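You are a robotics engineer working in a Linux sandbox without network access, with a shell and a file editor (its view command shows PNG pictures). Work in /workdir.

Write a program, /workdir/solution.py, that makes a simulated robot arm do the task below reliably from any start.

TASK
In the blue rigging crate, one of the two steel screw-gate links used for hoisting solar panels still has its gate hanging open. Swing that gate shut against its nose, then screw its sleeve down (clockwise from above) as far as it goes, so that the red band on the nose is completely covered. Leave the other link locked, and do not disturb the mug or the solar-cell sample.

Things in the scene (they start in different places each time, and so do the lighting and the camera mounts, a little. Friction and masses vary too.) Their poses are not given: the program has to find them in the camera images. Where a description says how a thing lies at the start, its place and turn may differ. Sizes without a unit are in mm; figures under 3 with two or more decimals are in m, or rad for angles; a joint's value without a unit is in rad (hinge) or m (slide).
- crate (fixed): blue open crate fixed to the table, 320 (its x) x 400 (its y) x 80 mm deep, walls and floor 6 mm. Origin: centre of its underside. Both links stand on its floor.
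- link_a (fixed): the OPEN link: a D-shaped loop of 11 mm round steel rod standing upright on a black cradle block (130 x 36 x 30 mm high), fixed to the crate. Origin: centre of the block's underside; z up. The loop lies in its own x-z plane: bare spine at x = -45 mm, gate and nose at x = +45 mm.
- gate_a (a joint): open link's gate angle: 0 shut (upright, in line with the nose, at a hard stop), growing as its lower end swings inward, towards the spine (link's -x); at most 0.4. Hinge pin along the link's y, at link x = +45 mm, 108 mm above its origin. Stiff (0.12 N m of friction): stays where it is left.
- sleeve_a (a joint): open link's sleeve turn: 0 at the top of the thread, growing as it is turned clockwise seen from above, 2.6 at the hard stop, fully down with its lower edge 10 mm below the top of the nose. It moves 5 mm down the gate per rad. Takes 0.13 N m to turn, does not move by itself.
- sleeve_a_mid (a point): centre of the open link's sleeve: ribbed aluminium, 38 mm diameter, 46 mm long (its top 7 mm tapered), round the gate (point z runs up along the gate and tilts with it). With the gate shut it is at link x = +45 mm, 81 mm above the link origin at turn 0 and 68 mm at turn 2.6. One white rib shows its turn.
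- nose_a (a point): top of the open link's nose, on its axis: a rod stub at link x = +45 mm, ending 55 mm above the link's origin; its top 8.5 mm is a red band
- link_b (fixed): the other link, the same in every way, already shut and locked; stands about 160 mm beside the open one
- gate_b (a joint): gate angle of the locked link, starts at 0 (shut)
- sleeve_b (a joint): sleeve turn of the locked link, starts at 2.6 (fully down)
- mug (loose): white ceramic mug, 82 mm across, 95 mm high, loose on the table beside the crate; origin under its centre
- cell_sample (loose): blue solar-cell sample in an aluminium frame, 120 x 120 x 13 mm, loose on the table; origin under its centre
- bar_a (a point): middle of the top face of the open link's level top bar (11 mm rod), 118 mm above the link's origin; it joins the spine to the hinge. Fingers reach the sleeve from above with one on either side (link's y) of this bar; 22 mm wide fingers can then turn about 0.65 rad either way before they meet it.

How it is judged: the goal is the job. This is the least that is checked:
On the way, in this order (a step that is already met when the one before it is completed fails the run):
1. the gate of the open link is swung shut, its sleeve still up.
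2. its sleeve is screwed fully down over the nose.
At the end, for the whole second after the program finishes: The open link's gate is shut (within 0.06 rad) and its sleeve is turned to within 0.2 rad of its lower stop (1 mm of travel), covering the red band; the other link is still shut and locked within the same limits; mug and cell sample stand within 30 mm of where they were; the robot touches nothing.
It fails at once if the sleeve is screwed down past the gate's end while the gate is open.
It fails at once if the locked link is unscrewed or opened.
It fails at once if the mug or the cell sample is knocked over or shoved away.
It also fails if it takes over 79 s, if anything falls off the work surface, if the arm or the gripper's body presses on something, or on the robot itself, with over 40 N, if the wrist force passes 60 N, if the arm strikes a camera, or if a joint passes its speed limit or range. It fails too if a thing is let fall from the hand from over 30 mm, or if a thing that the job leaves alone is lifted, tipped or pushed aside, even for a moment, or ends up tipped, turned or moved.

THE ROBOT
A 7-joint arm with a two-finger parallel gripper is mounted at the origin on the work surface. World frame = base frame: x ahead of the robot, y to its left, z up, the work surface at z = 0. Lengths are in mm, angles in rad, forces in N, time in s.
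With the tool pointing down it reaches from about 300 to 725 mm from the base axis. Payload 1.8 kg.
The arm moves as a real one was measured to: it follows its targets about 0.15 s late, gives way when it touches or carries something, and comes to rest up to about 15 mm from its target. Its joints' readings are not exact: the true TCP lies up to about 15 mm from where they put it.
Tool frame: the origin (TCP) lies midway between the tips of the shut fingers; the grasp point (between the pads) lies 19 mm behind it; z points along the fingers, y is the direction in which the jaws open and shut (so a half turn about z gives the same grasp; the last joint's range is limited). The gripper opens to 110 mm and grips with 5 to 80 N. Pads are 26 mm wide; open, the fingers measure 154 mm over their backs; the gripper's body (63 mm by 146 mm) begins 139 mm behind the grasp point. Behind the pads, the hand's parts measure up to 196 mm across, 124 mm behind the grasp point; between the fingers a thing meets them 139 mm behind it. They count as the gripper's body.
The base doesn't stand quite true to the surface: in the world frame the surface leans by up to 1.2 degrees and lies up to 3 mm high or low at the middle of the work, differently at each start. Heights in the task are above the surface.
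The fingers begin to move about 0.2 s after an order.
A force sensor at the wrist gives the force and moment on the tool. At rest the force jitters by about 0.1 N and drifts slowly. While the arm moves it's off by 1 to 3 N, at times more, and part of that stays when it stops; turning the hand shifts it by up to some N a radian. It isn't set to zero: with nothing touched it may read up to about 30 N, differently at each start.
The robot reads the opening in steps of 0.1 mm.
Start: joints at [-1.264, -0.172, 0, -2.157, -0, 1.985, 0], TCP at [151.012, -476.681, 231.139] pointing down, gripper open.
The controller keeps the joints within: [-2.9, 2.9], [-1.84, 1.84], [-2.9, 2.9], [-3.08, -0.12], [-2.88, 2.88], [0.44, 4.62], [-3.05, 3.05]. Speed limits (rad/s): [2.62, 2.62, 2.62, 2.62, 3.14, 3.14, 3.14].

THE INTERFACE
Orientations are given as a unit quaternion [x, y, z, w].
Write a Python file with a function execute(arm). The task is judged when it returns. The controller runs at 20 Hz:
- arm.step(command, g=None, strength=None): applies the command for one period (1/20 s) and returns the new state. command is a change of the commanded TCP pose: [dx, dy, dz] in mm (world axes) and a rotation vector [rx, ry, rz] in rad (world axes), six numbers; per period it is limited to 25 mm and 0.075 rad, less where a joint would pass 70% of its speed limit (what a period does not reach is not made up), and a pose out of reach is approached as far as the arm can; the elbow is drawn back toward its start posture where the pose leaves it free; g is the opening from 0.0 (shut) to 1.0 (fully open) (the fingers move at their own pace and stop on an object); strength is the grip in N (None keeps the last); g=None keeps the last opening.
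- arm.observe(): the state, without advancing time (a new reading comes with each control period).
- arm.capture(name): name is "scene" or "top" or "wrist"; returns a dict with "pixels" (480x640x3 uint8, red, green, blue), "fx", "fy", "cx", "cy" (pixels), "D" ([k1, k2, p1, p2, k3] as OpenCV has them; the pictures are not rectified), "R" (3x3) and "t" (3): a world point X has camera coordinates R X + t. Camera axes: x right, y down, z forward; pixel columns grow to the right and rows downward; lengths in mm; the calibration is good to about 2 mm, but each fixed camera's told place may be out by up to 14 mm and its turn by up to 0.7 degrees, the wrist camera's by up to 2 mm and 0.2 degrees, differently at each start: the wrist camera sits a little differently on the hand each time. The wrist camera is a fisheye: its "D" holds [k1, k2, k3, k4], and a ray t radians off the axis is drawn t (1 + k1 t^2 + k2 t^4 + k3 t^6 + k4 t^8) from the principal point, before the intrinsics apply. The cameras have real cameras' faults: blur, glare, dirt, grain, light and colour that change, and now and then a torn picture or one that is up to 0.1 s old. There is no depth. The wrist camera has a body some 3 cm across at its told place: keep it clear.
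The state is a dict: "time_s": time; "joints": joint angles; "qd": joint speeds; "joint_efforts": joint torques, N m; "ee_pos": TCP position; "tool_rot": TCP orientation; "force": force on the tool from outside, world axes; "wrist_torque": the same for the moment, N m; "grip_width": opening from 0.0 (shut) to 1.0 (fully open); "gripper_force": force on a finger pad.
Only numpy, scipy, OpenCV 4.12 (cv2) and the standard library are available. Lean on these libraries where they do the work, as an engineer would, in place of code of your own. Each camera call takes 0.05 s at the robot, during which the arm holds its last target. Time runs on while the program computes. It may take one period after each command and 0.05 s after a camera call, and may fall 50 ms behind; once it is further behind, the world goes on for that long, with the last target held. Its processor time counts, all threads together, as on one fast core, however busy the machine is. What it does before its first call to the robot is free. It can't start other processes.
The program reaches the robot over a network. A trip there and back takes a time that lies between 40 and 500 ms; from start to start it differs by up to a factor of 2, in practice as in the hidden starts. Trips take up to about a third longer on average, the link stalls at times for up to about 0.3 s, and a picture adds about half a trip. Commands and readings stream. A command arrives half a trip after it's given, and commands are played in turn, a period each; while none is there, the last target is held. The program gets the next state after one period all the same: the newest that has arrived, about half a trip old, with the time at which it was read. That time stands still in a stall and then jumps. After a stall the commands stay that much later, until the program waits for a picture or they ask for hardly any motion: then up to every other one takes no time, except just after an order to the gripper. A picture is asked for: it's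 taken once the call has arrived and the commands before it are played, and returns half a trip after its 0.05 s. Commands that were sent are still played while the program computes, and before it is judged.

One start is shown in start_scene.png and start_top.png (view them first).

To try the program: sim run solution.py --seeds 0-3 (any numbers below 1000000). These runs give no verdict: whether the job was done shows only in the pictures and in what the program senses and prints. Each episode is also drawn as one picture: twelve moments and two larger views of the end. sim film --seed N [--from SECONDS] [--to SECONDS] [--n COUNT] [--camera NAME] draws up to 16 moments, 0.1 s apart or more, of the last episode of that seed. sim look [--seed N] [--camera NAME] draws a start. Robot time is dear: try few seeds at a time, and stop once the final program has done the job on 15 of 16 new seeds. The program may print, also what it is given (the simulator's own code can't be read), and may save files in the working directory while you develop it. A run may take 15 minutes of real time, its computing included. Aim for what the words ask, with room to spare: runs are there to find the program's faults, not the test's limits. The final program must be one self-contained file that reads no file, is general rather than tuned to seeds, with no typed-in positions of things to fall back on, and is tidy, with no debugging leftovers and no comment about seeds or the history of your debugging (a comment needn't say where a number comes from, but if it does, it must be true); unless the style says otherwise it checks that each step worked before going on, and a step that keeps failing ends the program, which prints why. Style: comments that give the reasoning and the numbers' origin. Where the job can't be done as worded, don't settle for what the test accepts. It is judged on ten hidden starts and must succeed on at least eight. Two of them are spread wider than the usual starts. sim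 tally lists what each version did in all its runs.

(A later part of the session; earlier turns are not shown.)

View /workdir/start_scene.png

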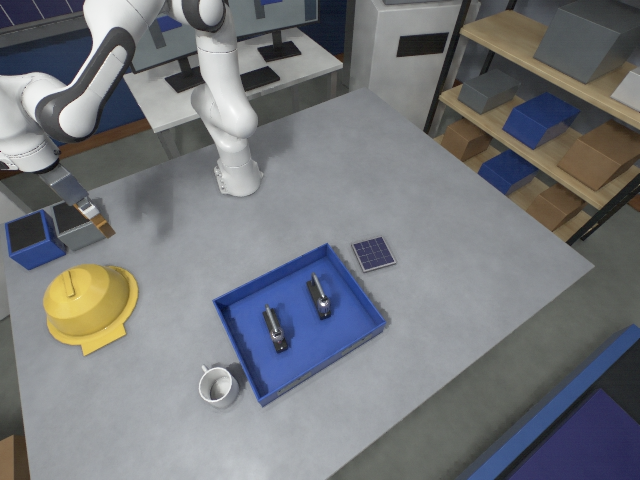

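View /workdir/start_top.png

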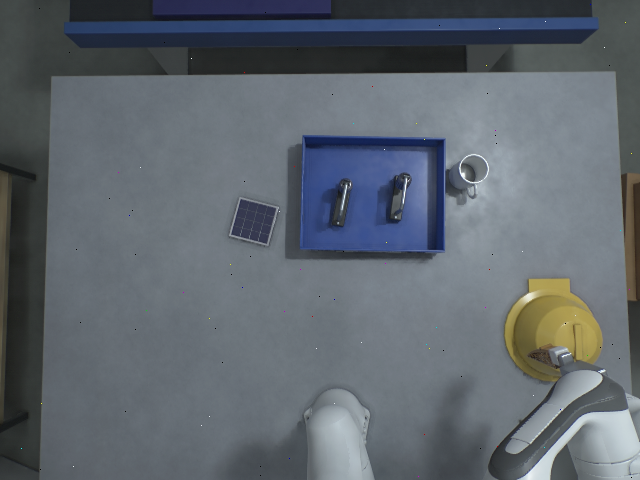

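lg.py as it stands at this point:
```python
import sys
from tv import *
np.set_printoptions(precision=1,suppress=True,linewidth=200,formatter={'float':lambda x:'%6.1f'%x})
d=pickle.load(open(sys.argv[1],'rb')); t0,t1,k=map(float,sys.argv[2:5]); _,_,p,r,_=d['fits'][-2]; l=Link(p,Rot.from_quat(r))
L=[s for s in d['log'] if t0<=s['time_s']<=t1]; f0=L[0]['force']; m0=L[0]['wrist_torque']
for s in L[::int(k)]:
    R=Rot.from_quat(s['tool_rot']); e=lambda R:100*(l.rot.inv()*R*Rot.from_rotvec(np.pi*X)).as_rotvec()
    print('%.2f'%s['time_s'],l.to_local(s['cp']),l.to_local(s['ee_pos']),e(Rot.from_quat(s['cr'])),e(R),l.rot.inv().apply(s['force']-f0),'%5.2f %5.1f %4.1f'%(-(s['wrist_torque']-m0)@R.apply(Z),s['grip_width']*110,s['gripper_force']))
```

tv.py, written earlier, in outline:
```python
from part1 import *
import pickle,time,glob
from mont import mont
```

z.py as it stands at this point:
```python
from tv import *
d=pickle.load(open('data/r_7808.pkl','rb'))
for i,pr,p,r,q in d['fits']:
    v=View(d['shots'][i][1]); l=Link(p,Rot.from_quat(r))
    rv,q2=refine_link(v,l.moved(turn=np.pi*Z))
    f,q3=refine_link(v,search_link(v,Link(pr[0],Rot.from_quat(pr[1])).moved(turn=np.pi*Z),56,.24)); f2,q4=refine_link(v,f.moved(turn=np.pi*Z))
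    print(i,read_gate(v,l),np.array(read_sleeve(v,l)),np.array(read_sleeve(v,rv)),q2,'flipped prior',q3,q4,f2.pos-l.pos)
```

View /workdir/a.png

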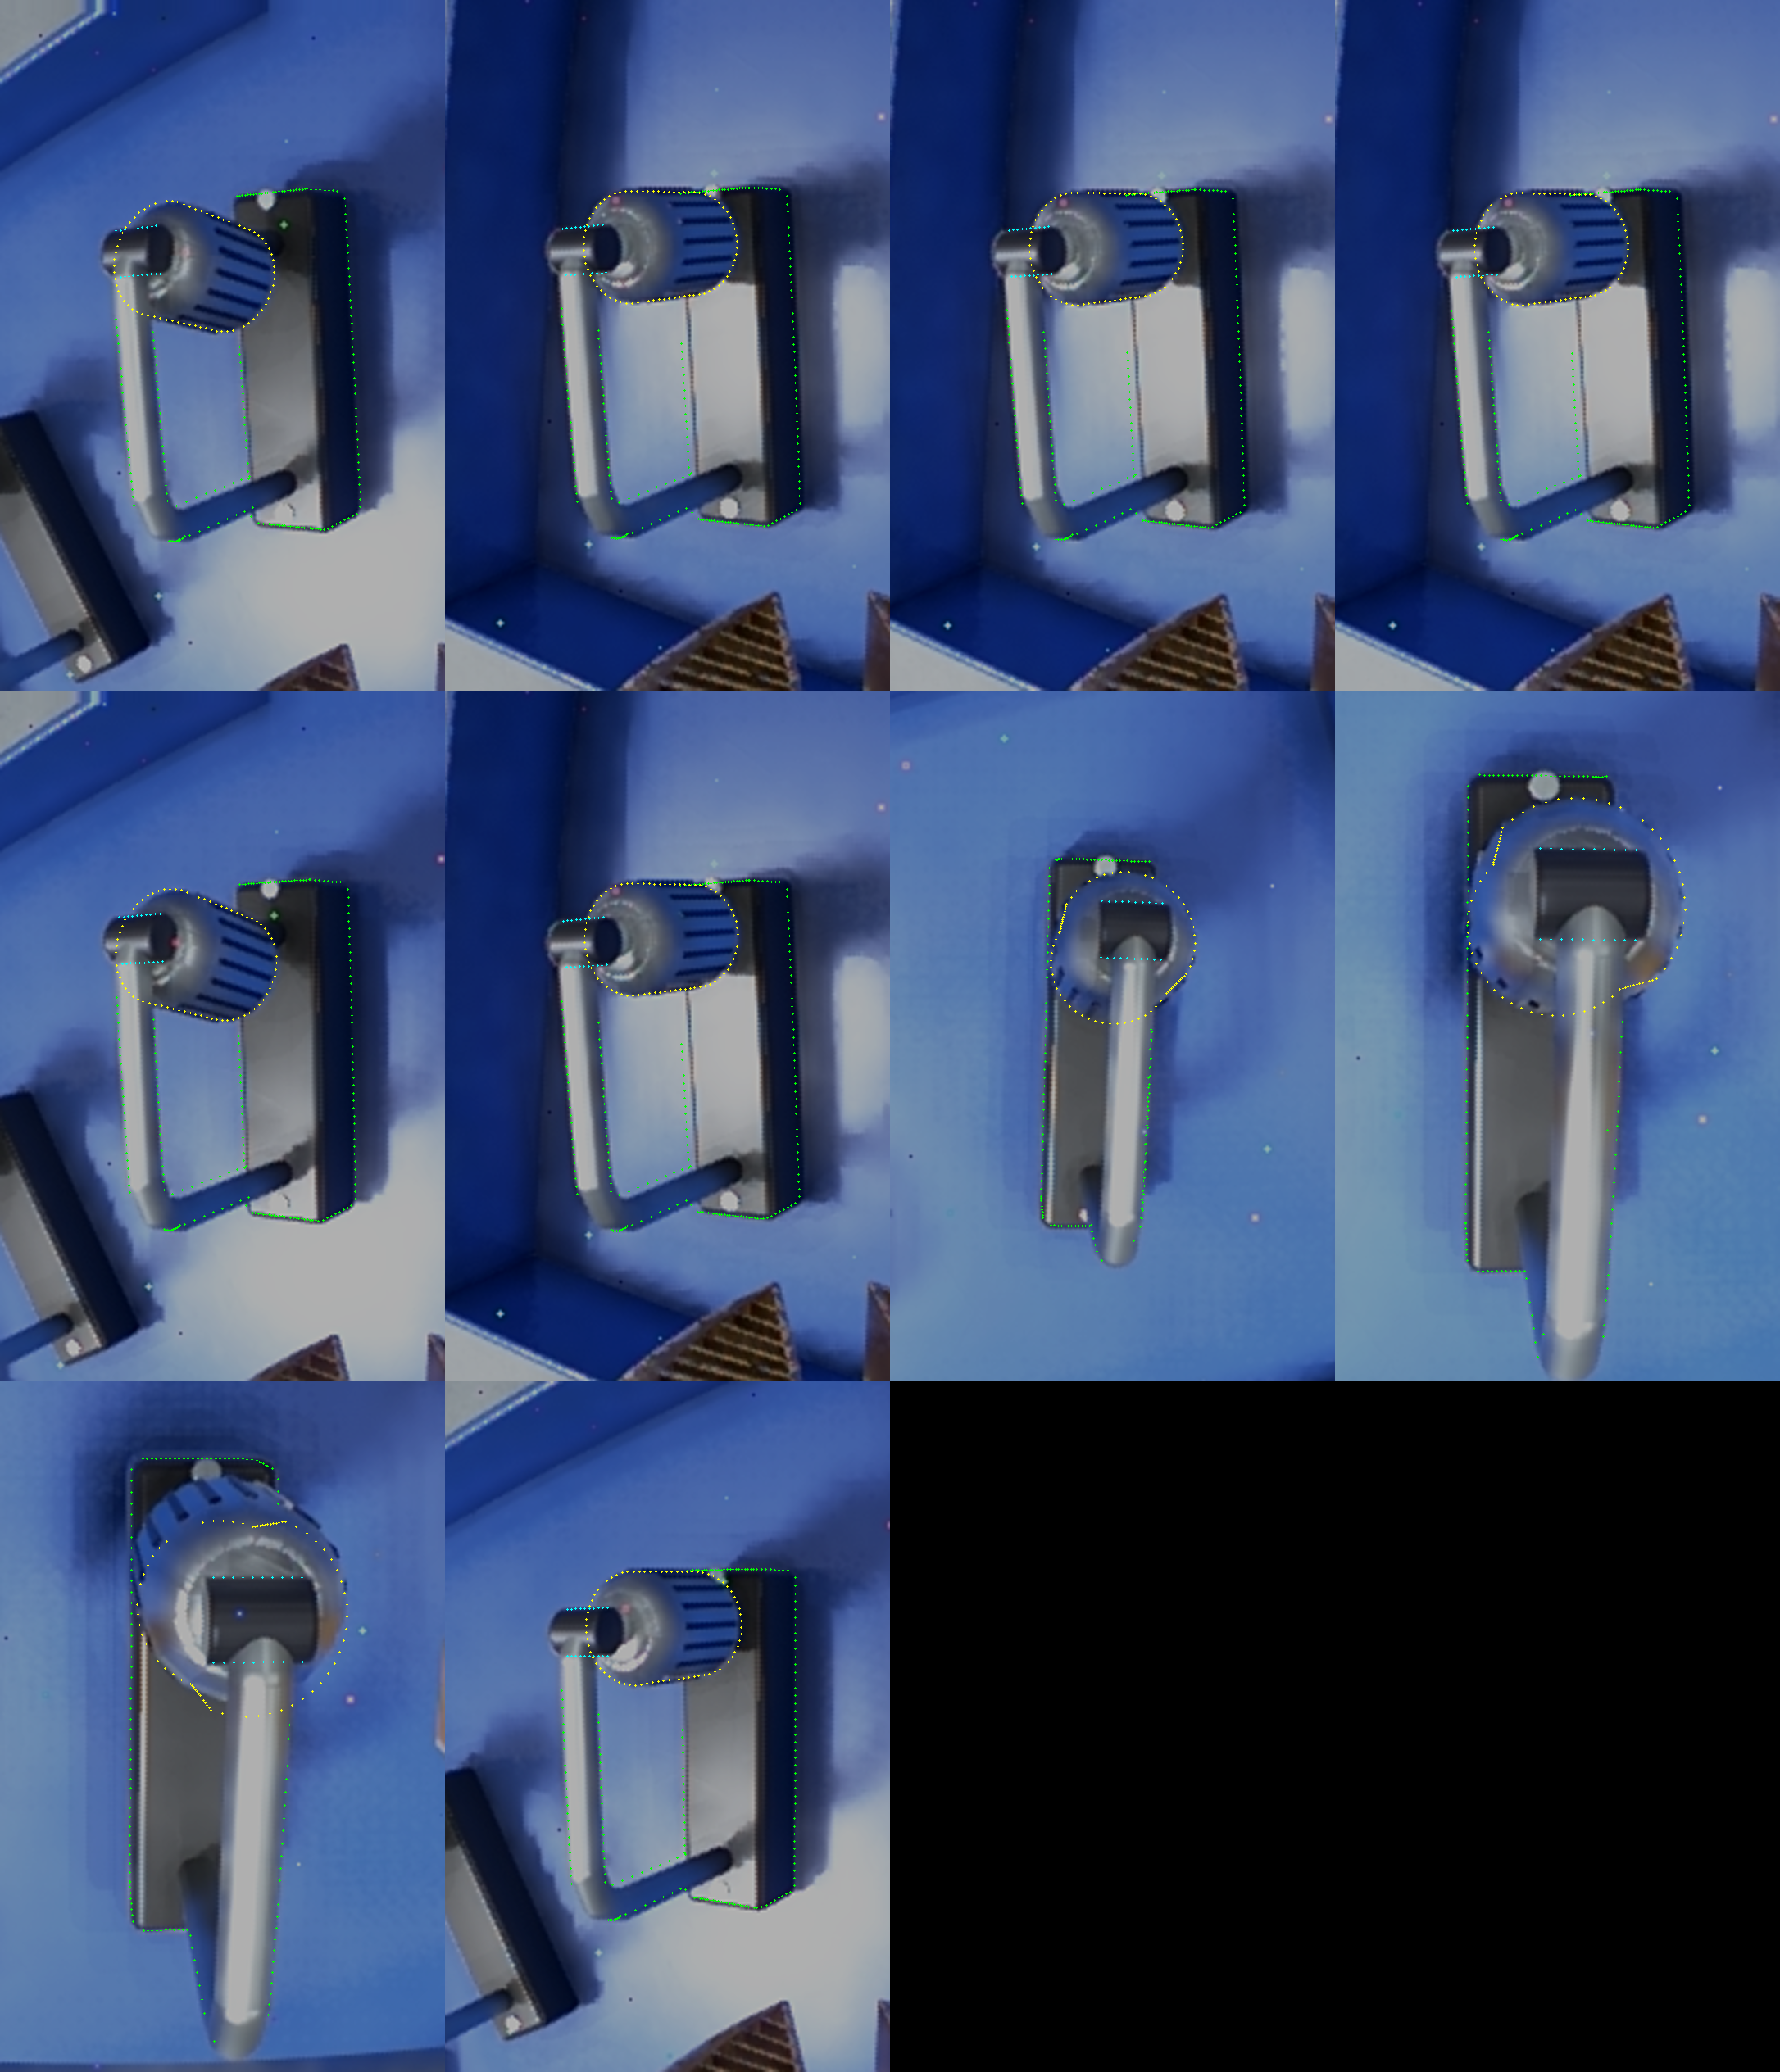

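```bash
cd /workdir; python3 lg.py data/r_6968.pkl 17.3 25.3 2; cat > z.py <<'E'
from tv import *
ims=[]
for f,idx in (('6968',(0,7,8)),('6862',(1,3,4)),('5934',(1,3,4))):
  d=pickle.load(open(f'data/r_{f}.pkl','rb'))
  for k in idx:
    i,pr,p,r,q=d['fits'][k]; c=d['shots'][i][1]; v=View(c); l=Link(p,Rot.from_quat(r)); u=v.project(l.to_world(np.array([[45,0,75.]])))[0]
    im=cv2.getRectSubPix(c['pixels'],(120,120),tuple(u)); ims.append(cv2.resize((255*(im/im.max())**.8).astype('u1'),None,fx=4,fy=4,interpolation=cv2.INTER_CUBIC))
mont(ims,3,'a.png')
E
python3 z.py
```

View /workdir/a.png

```text
17.30 [  -6.0    2.8   63.8] [ -10.7    1.9   60.6] [   0.2   -3.0   -0.3] [  -0.1   -0.2    0.5] [   0.0    0.0    0.0]  0.00 110.0  0.0
17.42 [  -6.0    2.8   63.8] [ -10.6    2.0   60.6] [   0.2   -3.0   -0.3] [  -0.1   -0.3    0.5] [   0.2    0.1    0.5]  0.01 110.0  0.0
17.52 [  -6.0    2.8   63.8] [ -10.6    2.1   60.6] [   0.2   -3.0   -0.3] [  -0.1   -0.3    0.5] [   0.1    0.2    0.3]  0.01 105.2  0.0
17.59 [  -6.0    2.8   63.8] [ -10.6    2.0   60.6] [   0.2   -3.0   -0.3] [  -0.1   -0.3    0.5] [   0.2    0.2    0.4]  0.00  84.2  0.0
17.65 [  -6.0    2.8   63.8] [ -10.6    2.0   60.6] [   0.2   -3.0   -0.3] [  -0.1   -0.3    0.5] [   0.1    0.0    0.5]  0.01  61.3  0.0
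17.81 [  -6.0    2.8   63.8] [ -10.5    2.0   60.6] [   0.2   -3.0   -0.3] [  -0.1   -0.3    0.5] [   0.1   -0.2    0.1]  0.01  25.8  0.0
17.93 [  -5.1    2.7   64.2] [ -10.5    2.0   60.6] [   0.2   -3.1   -0.3] [  -0.1   -0.3    0.5] [   0.2   -0.2    0.1]  0.01  24.2  0.0
18.02 [  -3.3    2.6   64.6] [ -10.5    1.9   60.6] [   0.2   -3.2   -0.4] [  -0.2   -0.4    0.5] [   0.2    0.1    0.2]  0.01  24.1  0.0
18.06 [  -1.5    2.5   65.0] [ -10.4    1.9   60.6] [   0.2   -3.3   -0.4] [  -0.2   -0.4    0.5] [   0.3    0.1    0.4]  0.01  24.0  0.0
18.20 [   0.3    2.5   65.1] [  -9.9    1.8   60.7] [   0.2   -3.3   -0.4] [  -0.1   -0.5    0.4] [  -0.1   -0.2    0.1]  0.01  24.0  0.0
18.32 [   2.1    2.4   65.5] [  -8.7    1.2   60.8] [   0.2   -3.4   -0.4] [  -0.1   -0.6    0.2] [  -0.1    0.1    0.0]  0.01  24.0  0.0
18.41 [   3.9    2.4   65.8] [  -8.1    1.0   61.0] [   0.2   -3.4   -0.4] [  -0.1   -0.6    0.2] [   0.1    0.4    0.1]  0.02  24.0  0.0
18.52 [   5.7    2.4   66.2] [  -7.0    0.9   61.6] [   0.2   -3.5   -0.4] [   0.0   -0.8    0.0] [   0.3   -0.3   -0.5]  0.00  24.0  0.0
18.62 [   7.5    2.4   66.4] [  -5.4    0.8   62.5] [   0.2   -3.5   -0.4] [   0.1   -1.0   -0.1] [   0.1    0.0   -0.1]  0.01  24.0  0.0
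18.73 [   9.3    2.4   66.6] [  -3.5    0.7   63.5] [   0.1   -3.5   -0.3] [   0.2   -1.2   -0.3] [   0.5   -0.1    0.1]  0.01  24.0  0.0
18.82 [  11.1    2.5   66.6] [  -2.0    0.6   64.4] [   0.1   -3.5   -0.3] [   0.3   -1.4   -0.5] [   0.1   -0.4    0.2]  0.01  24.0  0.0
18.92 [  12.9    2.5   66.5] [  -0.4    0.6   65.3] [   0.0   -3.5   -0.2] [   0.4   -1.6   -0.6] [   0.3   -0.1   -0.2]  0.02  24.0  0.0
19.01 [  14.7    2.6   66.3] [   1.0    0.6   66.1] [  -0.1   -3.4   -0.0] [   0.5   -1.7   -0.8] [   0.1   -0.2    0.0]  0.02  24.0  0.0
19.12 [  16.5    2.6   66.0] [   2.6    0.6   67.1] [  -0.1   -3.3    0.1] [   0.6   -1.9   -0.9] [   0.1    0.2    0.2]  0.03  24.0  0.0
19.21 [  18.3    2.7   65.5] [   4.0    0.5   67.8] [  -0.3   -3.2    0.3] [   0.7   -2.1   -1.1] [   0.2    0.0    0.5]  0.01  24.0  0.0
19.32 [  20.1    2.7   65.5] [   5.9    0.7   68.3] [  -0.3   -3.2    0.3] [   0.8   -2.2   -1.2] [   0.3   -0.3    1.0]  0.01  24.0  0.0
19.41 [  21.9    2.7   65.6] [   7.6    1.0   68.0] [  -0.3   -3.2    0.3] [   0.8   -2.4   -1.4] [  -0.4    0.3    0.3]  0.02  24.0  0.0
19.52 [  23.7    2.7   65.6] [   9.7    1.6   67.3] [  -0.3   -3.2    0.3] [   0.8   -2.4   -1.5] [  -1.3   -0.3    0.9]  0.03  24.0  0.8
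19.62 [  25.5    2.7   65.6] [  10.7    2.2   66.6] [  -0.3   -3.2    0.3] [   0.8   -2.4   -1.5] [  -2.1   -0.7    1.5]  0.01  24.1  1.4
19.71 [  27.3    2.7   65.6] [  11.9    2.1   66.2] [  -0.3   -3.2    0.3] [   0.8   -2.5   -1.6] [  -2.2   -0.8    1.0]  0.02  24.1  1.5
19.81 [  29.1    2.7   65.6] [  13.1    2.1   65.7] [  -0.3   -3.2    0.3] [   0.8   -2.5   -1.6] [  -2.4   -0.9    0.3]  0.02  24.1  1.6
19.90 [  30.9    2.7   65.7] [  14.4    2.1   65.2] [  -0.3   -3.2    0.3] [   0.8   -2.6   -1.6] [  -2.7   -0.8   -0.2]  0.01  24.1  1.8
20.02 [  32.7    2.7   65.7] [  16.2    2.2   64.6] [  -0.3   -3.2    0.3] [   0.7   -2.6   -1.5] [  -3.4   -0.5   -0.2]  0.01  24.1  2.0
20.11 [  34.5    2.8   65.7] [  17.6    2.1   64.1] [  -0.3   -3.2    0.3] [   0.7   -2.6   -1.5] [  -3.3   -0.9   -0.8] -0.01  24.1  2.0
20.21 [  36.3    2.8   65.7] [  19.0    2.1   63.8] [  -0.3   -3.2    0.3] [   0.6   -2.6   -1.5] [  -3.4   -0.9   -0.6] -0.01  24.1  2.0
20.32 [  38.1    2.8   65.7] [  20.4    2.1   63.4] [  -0.3   -3.2    0.3] [   0.5   -2.6   -1.5] [  -4.0   -0.6   -1.5] -0.01  24.1  2.2
20.42 [  39.9    2.8   65.8] [  20.8    2.0   63.4] [  -0.3   -3.2    0.3] [   0.3   -2.4   -1.4] [  -5.1   -0.4   -0.5] -0.02  24.1  2.8
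20.52 [  41.7    2.8   65.8] [  20.9    1.9   63.4] [  -0.3   -3.2    0.3] [   0.1   -2.2   -1.4] [  -5.9    0.1   -0.5] -0.01  24.1  3.1
20.61 [  43.5    2.8   65.8] [  21.0    1.8   63.4] [  -0.3   -3.2    0.3] [  -0.1   -2.0   -1.3] [  -6.9    0.2   -0.5] -0.02  24.1  3.5
20.70 [  45.3    2.8   65.8] [  21.2    1.6   63.5] [  -0.3   -3.2    0.3] [  -0.3   -1.8   -1.3] [  -7.8    0.4   -0.2] -0.02  24.1  4.0
20.79 [  47.1    2.8   65.8] [  21.3    1.5   63.5] [  -0.3   -3.2    0.3] [  -0.5   -1.6   -1.2] [  -8.9    0.5   -0.2] -0.03  24.1  4.4
20.90 [  48.0    2.8   65.9] [  21.4    1.4   63.5] [  -0.3   -3.2    0.3] [  -0.7   -1.4   -1.2] [ -10.2    1.0    0.2] -0.02  24.1  5.1
21.02 [  48.0    2.8   65.9] [  21.6    1.2   63.5] [  -0.3   -3.2    0.3] [  -0.9   -1.1   -1.1] [ -10.9    1.4    0.5] -0.03  24.1  5.7
21.09 [  48.0    2.8   65.9] [  21.6    1.1   63.5] [  -0.3   -3.2    0.3] [  -1.1   -1.0   -1.1] [ -11.7    1.0    0.6] -0.04  24.1  6.0
21.22 [  46.7    2.8   65.8] [  21.7    1.1   63.6] [  -0.3   -3.2    0.3] [  -1.2   -0.6   -1.1] [ -12.8    1.5    0.9] -0.04  24.1  6.4
21.32 [  38.5    2.8   65.7] [  21.7    1.0   63.6] [  -0.3   -3.2    0.3] [  -1.3   -0.3   -1.1] [ -12.8    1.6    1.0] -0.04  24.1  6.5
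21.42 [  27.5    2.7   65.6] [  21.7    1.0   63.6] [  -0.3   -3.2    0.3] [  -1.3   -0.3   -1.1] [ -12.4    1.2    1.0] -0.04  24.1  6.4
21.51 [  19.3    2.7   65.5] [  21.5    1.1   63.5] [  -0.3   -3.2    0.3] [  -1.3   -0.2   -1.0] [ -11.2    0.6    0.6] -0.02  24.1  5.9
21.51 [  18.0    2.7   65.5] [  21.5    1.1   63.5] [  -0.3   -3.2    0.3] [  -1.3   -0.2   -1.0] [ -11.2    0.6    0.6] -0.02  24.1  5.9
21.51 [  18.0    2.7   65.5] [  21.5    1.1   63.5] [  -0.3   -3.2    0.3] [  -1.3   -0.2   -1.0] [ -11.2    0.6    0.6] -0.02  24.1  5.9
21.82 [  18.0    2.7   65.5] [  19.5    1.4   62.1] [  -0.3   -3.2    0.3] [  -1.3   -0.2   -0.8] [  -0.6   -0.4    1.0]  0.02  24.0  0.5
21.89 [  18.0    2.7   65.5] [  19.5    1.5   62.0] [  -0.3   -3.2    0.3] [  -1.3   -0.2   -0.8] [  -0.4   -0.7    1.0]  0.01  24.0  0.5
22.00 [  18.0    2.7   65.5] [  18.9    1.6   61.9] [  -0.3   -3.2    0.3] [  -1.2   -0.3   -0.7] [   0.6   -0.3    0.8]  0.02  24.0  0.1
22.11 [  18.0    2.7   65.5] [  17.2    2.4   61.6] [  -0.3   -3.2    0.3] [  -1.1   -0.4   -0.4] [   0.6   -0.1    0.0]  0.01  24.0  0.0
22.22 [  18.0    2.7   65.5] [  16.1    2.9   61.6] [  -0.3   -3.2    0.3] [  -1.0   -0.5   -0.2] [   0.5    0.2    0.2]  0.01  40.9  0.0
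22.29 [  18.0    2.7   65.5] [  16.1    2.9   61.8] [  -0.3   -3.2    0.3] [  -1.0   -0.6   -0.2] [   0.5   -0.2    0.3]  0.01  69.4  0.0
22.41 [  18.0    2.7   65.5] [  16.2    2.9   61.9] [  -0.3   -3.2    0.3] [  -0.9   -0.6   -0.2] [   0.3    0.0    0.3]  0.01 105.0  0.0
22.52 [  18.0    2.7   65.5] [  16.2    2.9   61.9] [  -0.3   -3.2    0.3] [  -0.9   -0.6   -0.2] [   0.4    0.1    0.3]  0.01 109.6  0.0
22.62 [  18.0    2.7   65.5] [  16.1    2.9   61.9] [  -0.3   -3.2    0.3] [  -0.9   -0.6   -0.2] [   0.0   -0.0    0.2]  0.01 110.0  0.0
22.72 [  18.0    2.7   65.5] [  16.1    3.0   61.9] [  -0.3   -3.2    0.3] [  -0.9   -0.6   -0.2] [   0.3    0.2    0.4]  0.02 110.0  0.0
22.80 [  18.0    2.7   65.5] [  16.1    2.9   61.9] [  -0.3   -3.2    0.3] [  -0.9   -0.6   -0.2] [   0.2    0.1    0.2]  0.01 110.0  0.0
23.27 [  20.3    2.6   65.2] [  16.1    2.9   61.9] [  -0.3   -3.1    3.9] [  -0.9   -0.6   -0.2] [   0.5   -0.0    0.3]  0.02 110.0  0.0
23.38 [  26.1    2.4   64.5] [  16.1    2.9   61.9] [  -0.4   -2.9   13.2] [  -0.9   -0.6   -0.2] [   0.3    0.1    0.2]  0.01 110.0  0.0
23.47 [  33.6    2.2   63.6] [  16.2    2.9   61.9] [  -0.4   -2.6   25.1] [  -0.9   -0.6   -0.2] [   0.2    0.1   -0.1]  0.01 110.0  0.0
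23.58 [  41.1    1.9   62.7] [  17.1    2.5   62.0] [  -0.5   -2.4   37.1] [  -1.1   -0.9    2.5] [  -0.6   -0.2   -0.2] -0.01 100.9  0.0
23.68 [  46.9    1.7   61.9] [  19.9    0.7   62.5] [  -0.6   -2.1   46.3] [  -1.1   -1.1    9.6] [  -0.2    0.6   -0.8] -0.04  71.1  0.0
23.71 [  49.3    1.7   61.7] [  21.2   -0.0   62.9] [  -0.6   -2.0   50.0] [  -1.1   -1.2   11.8] [   0.2    0.3   -0.2] -0.05  68.2  0.0
23.71 [  49.3    1.7   61.7] [  21.2   -0.0   62.9] [  -0.6   -2.0   50.0] [  -1.1   -1.2   11.8] [   0.2    0.3   -0.2] -0.05  68.2  0.0
23.98 [  49.3    1.7   61.7] [  41.3   -3.9   65.2] [  -0.6   -2.0   50.0] [  -0.3   -2.1   37.7] [   0.9   -0.8    0.5] -0.11  64.0  0.0
24.08 [  49.3    1.7   61.7] [  43.8   -2.5   62.9] [  -0.6   -2.0   50.0] [  -0.2   -2.0   42.0] [   1.2    0.2   -0.6] -0.13  64.0  0.0
24.18 [  49.3    1.8   61.5] [  44.1   -0.6   61.8] [  -0.6   -1.9   50.4] [  -0.2   -2.0   45.1] [  -0.3   -0.4    0.1] -0.12  64.0  0.0
24.28 [  49.4    1.8   61.4] [  44.8    0.8   61.9] [  -0.6   -1.8   50.8] [  -0.1   -2.1   47.0] [   0.1    0.3   -0.0] -0.13  64.0  0.0
24.38 [  49.4    1.8   61.4] [  45.4    1.0   62.3] [  -0.6   -1.8   50.8] [  -0.1   -2.2   47.6] [   0.6    0.1    0.1] -0.14  64.0  0.0
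24.48 [  49.4    1.8   61.4] [  45.6    1.0   62.4] [  -0.6   -1.8   50.8] [  -0.0   -2.2   47.9] [   0.4   -0.4    0.2] -0.13  64.0  0.0
24.57 [  49.4    1.8   61.4] [  45.6    1.0   62.4] [  -0.6   -1.8   50.8] [  -0.0   -2.2   48.2] [   0.5   -0.1    0.1] -0.14  64.0  0.0
24.68 [  49.4    1.8   61.4] [  45.7    1.1   62.5] [  -0.6   -1.8   50.8] [  -0.0   -2.2   48.7] [   0.3   -0.1    0.1] -0.13  64.0  0.0
24.77 [  49.4    1.8   61.4] [  45.8    1.2   62.4] [  -0.6   -1.8   50.8] [  -0.0   -2.2   48.9] [   0.2   -0.1    0.1] -0.14  64.0  0.0
24.87 [  49.4    1.8   61.4] [  45.8    1.2   62.4] [  -0.6   -1.8   50.8] [  -0.0   -2.2   48.9] [   0.2   -0.1    0.2] -0.14  64.0  0.0
24.98 [  49.4    1.8   61.4] [  45.8    1.2   62.3] [  -0.6   -1.8   50.8] [  -0.0   -2.2   49.0] [   0.5   -0.2    0.0] -0.14  63.5  0.0
25.07 [  49.4    1.8   61.4] [  45.9    1.2   62.4] [  -0.6   -1.8   50.8] [  -0.0   -2.2   49.0] [   0.4   -0.2    0.1] -0.13  41.2  0.0
25.18 [  49.4    1.8   61.4] [  46.2    0.7   62.3] [  -0.6   -1.8   50.8] [  -0.1   -2.3   49.1] [  -0.9   -0.7    1.4] -0.13  35.1 30.0
25.28 [  49.4    1.8   61.4] [  46.2    0.7   62.3] [  -0.6   -1.8   50.8] [  -0.1   -2.3   49.1] [  -1.1   -0.7    1.3] -0.14  35.1 30.0
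```

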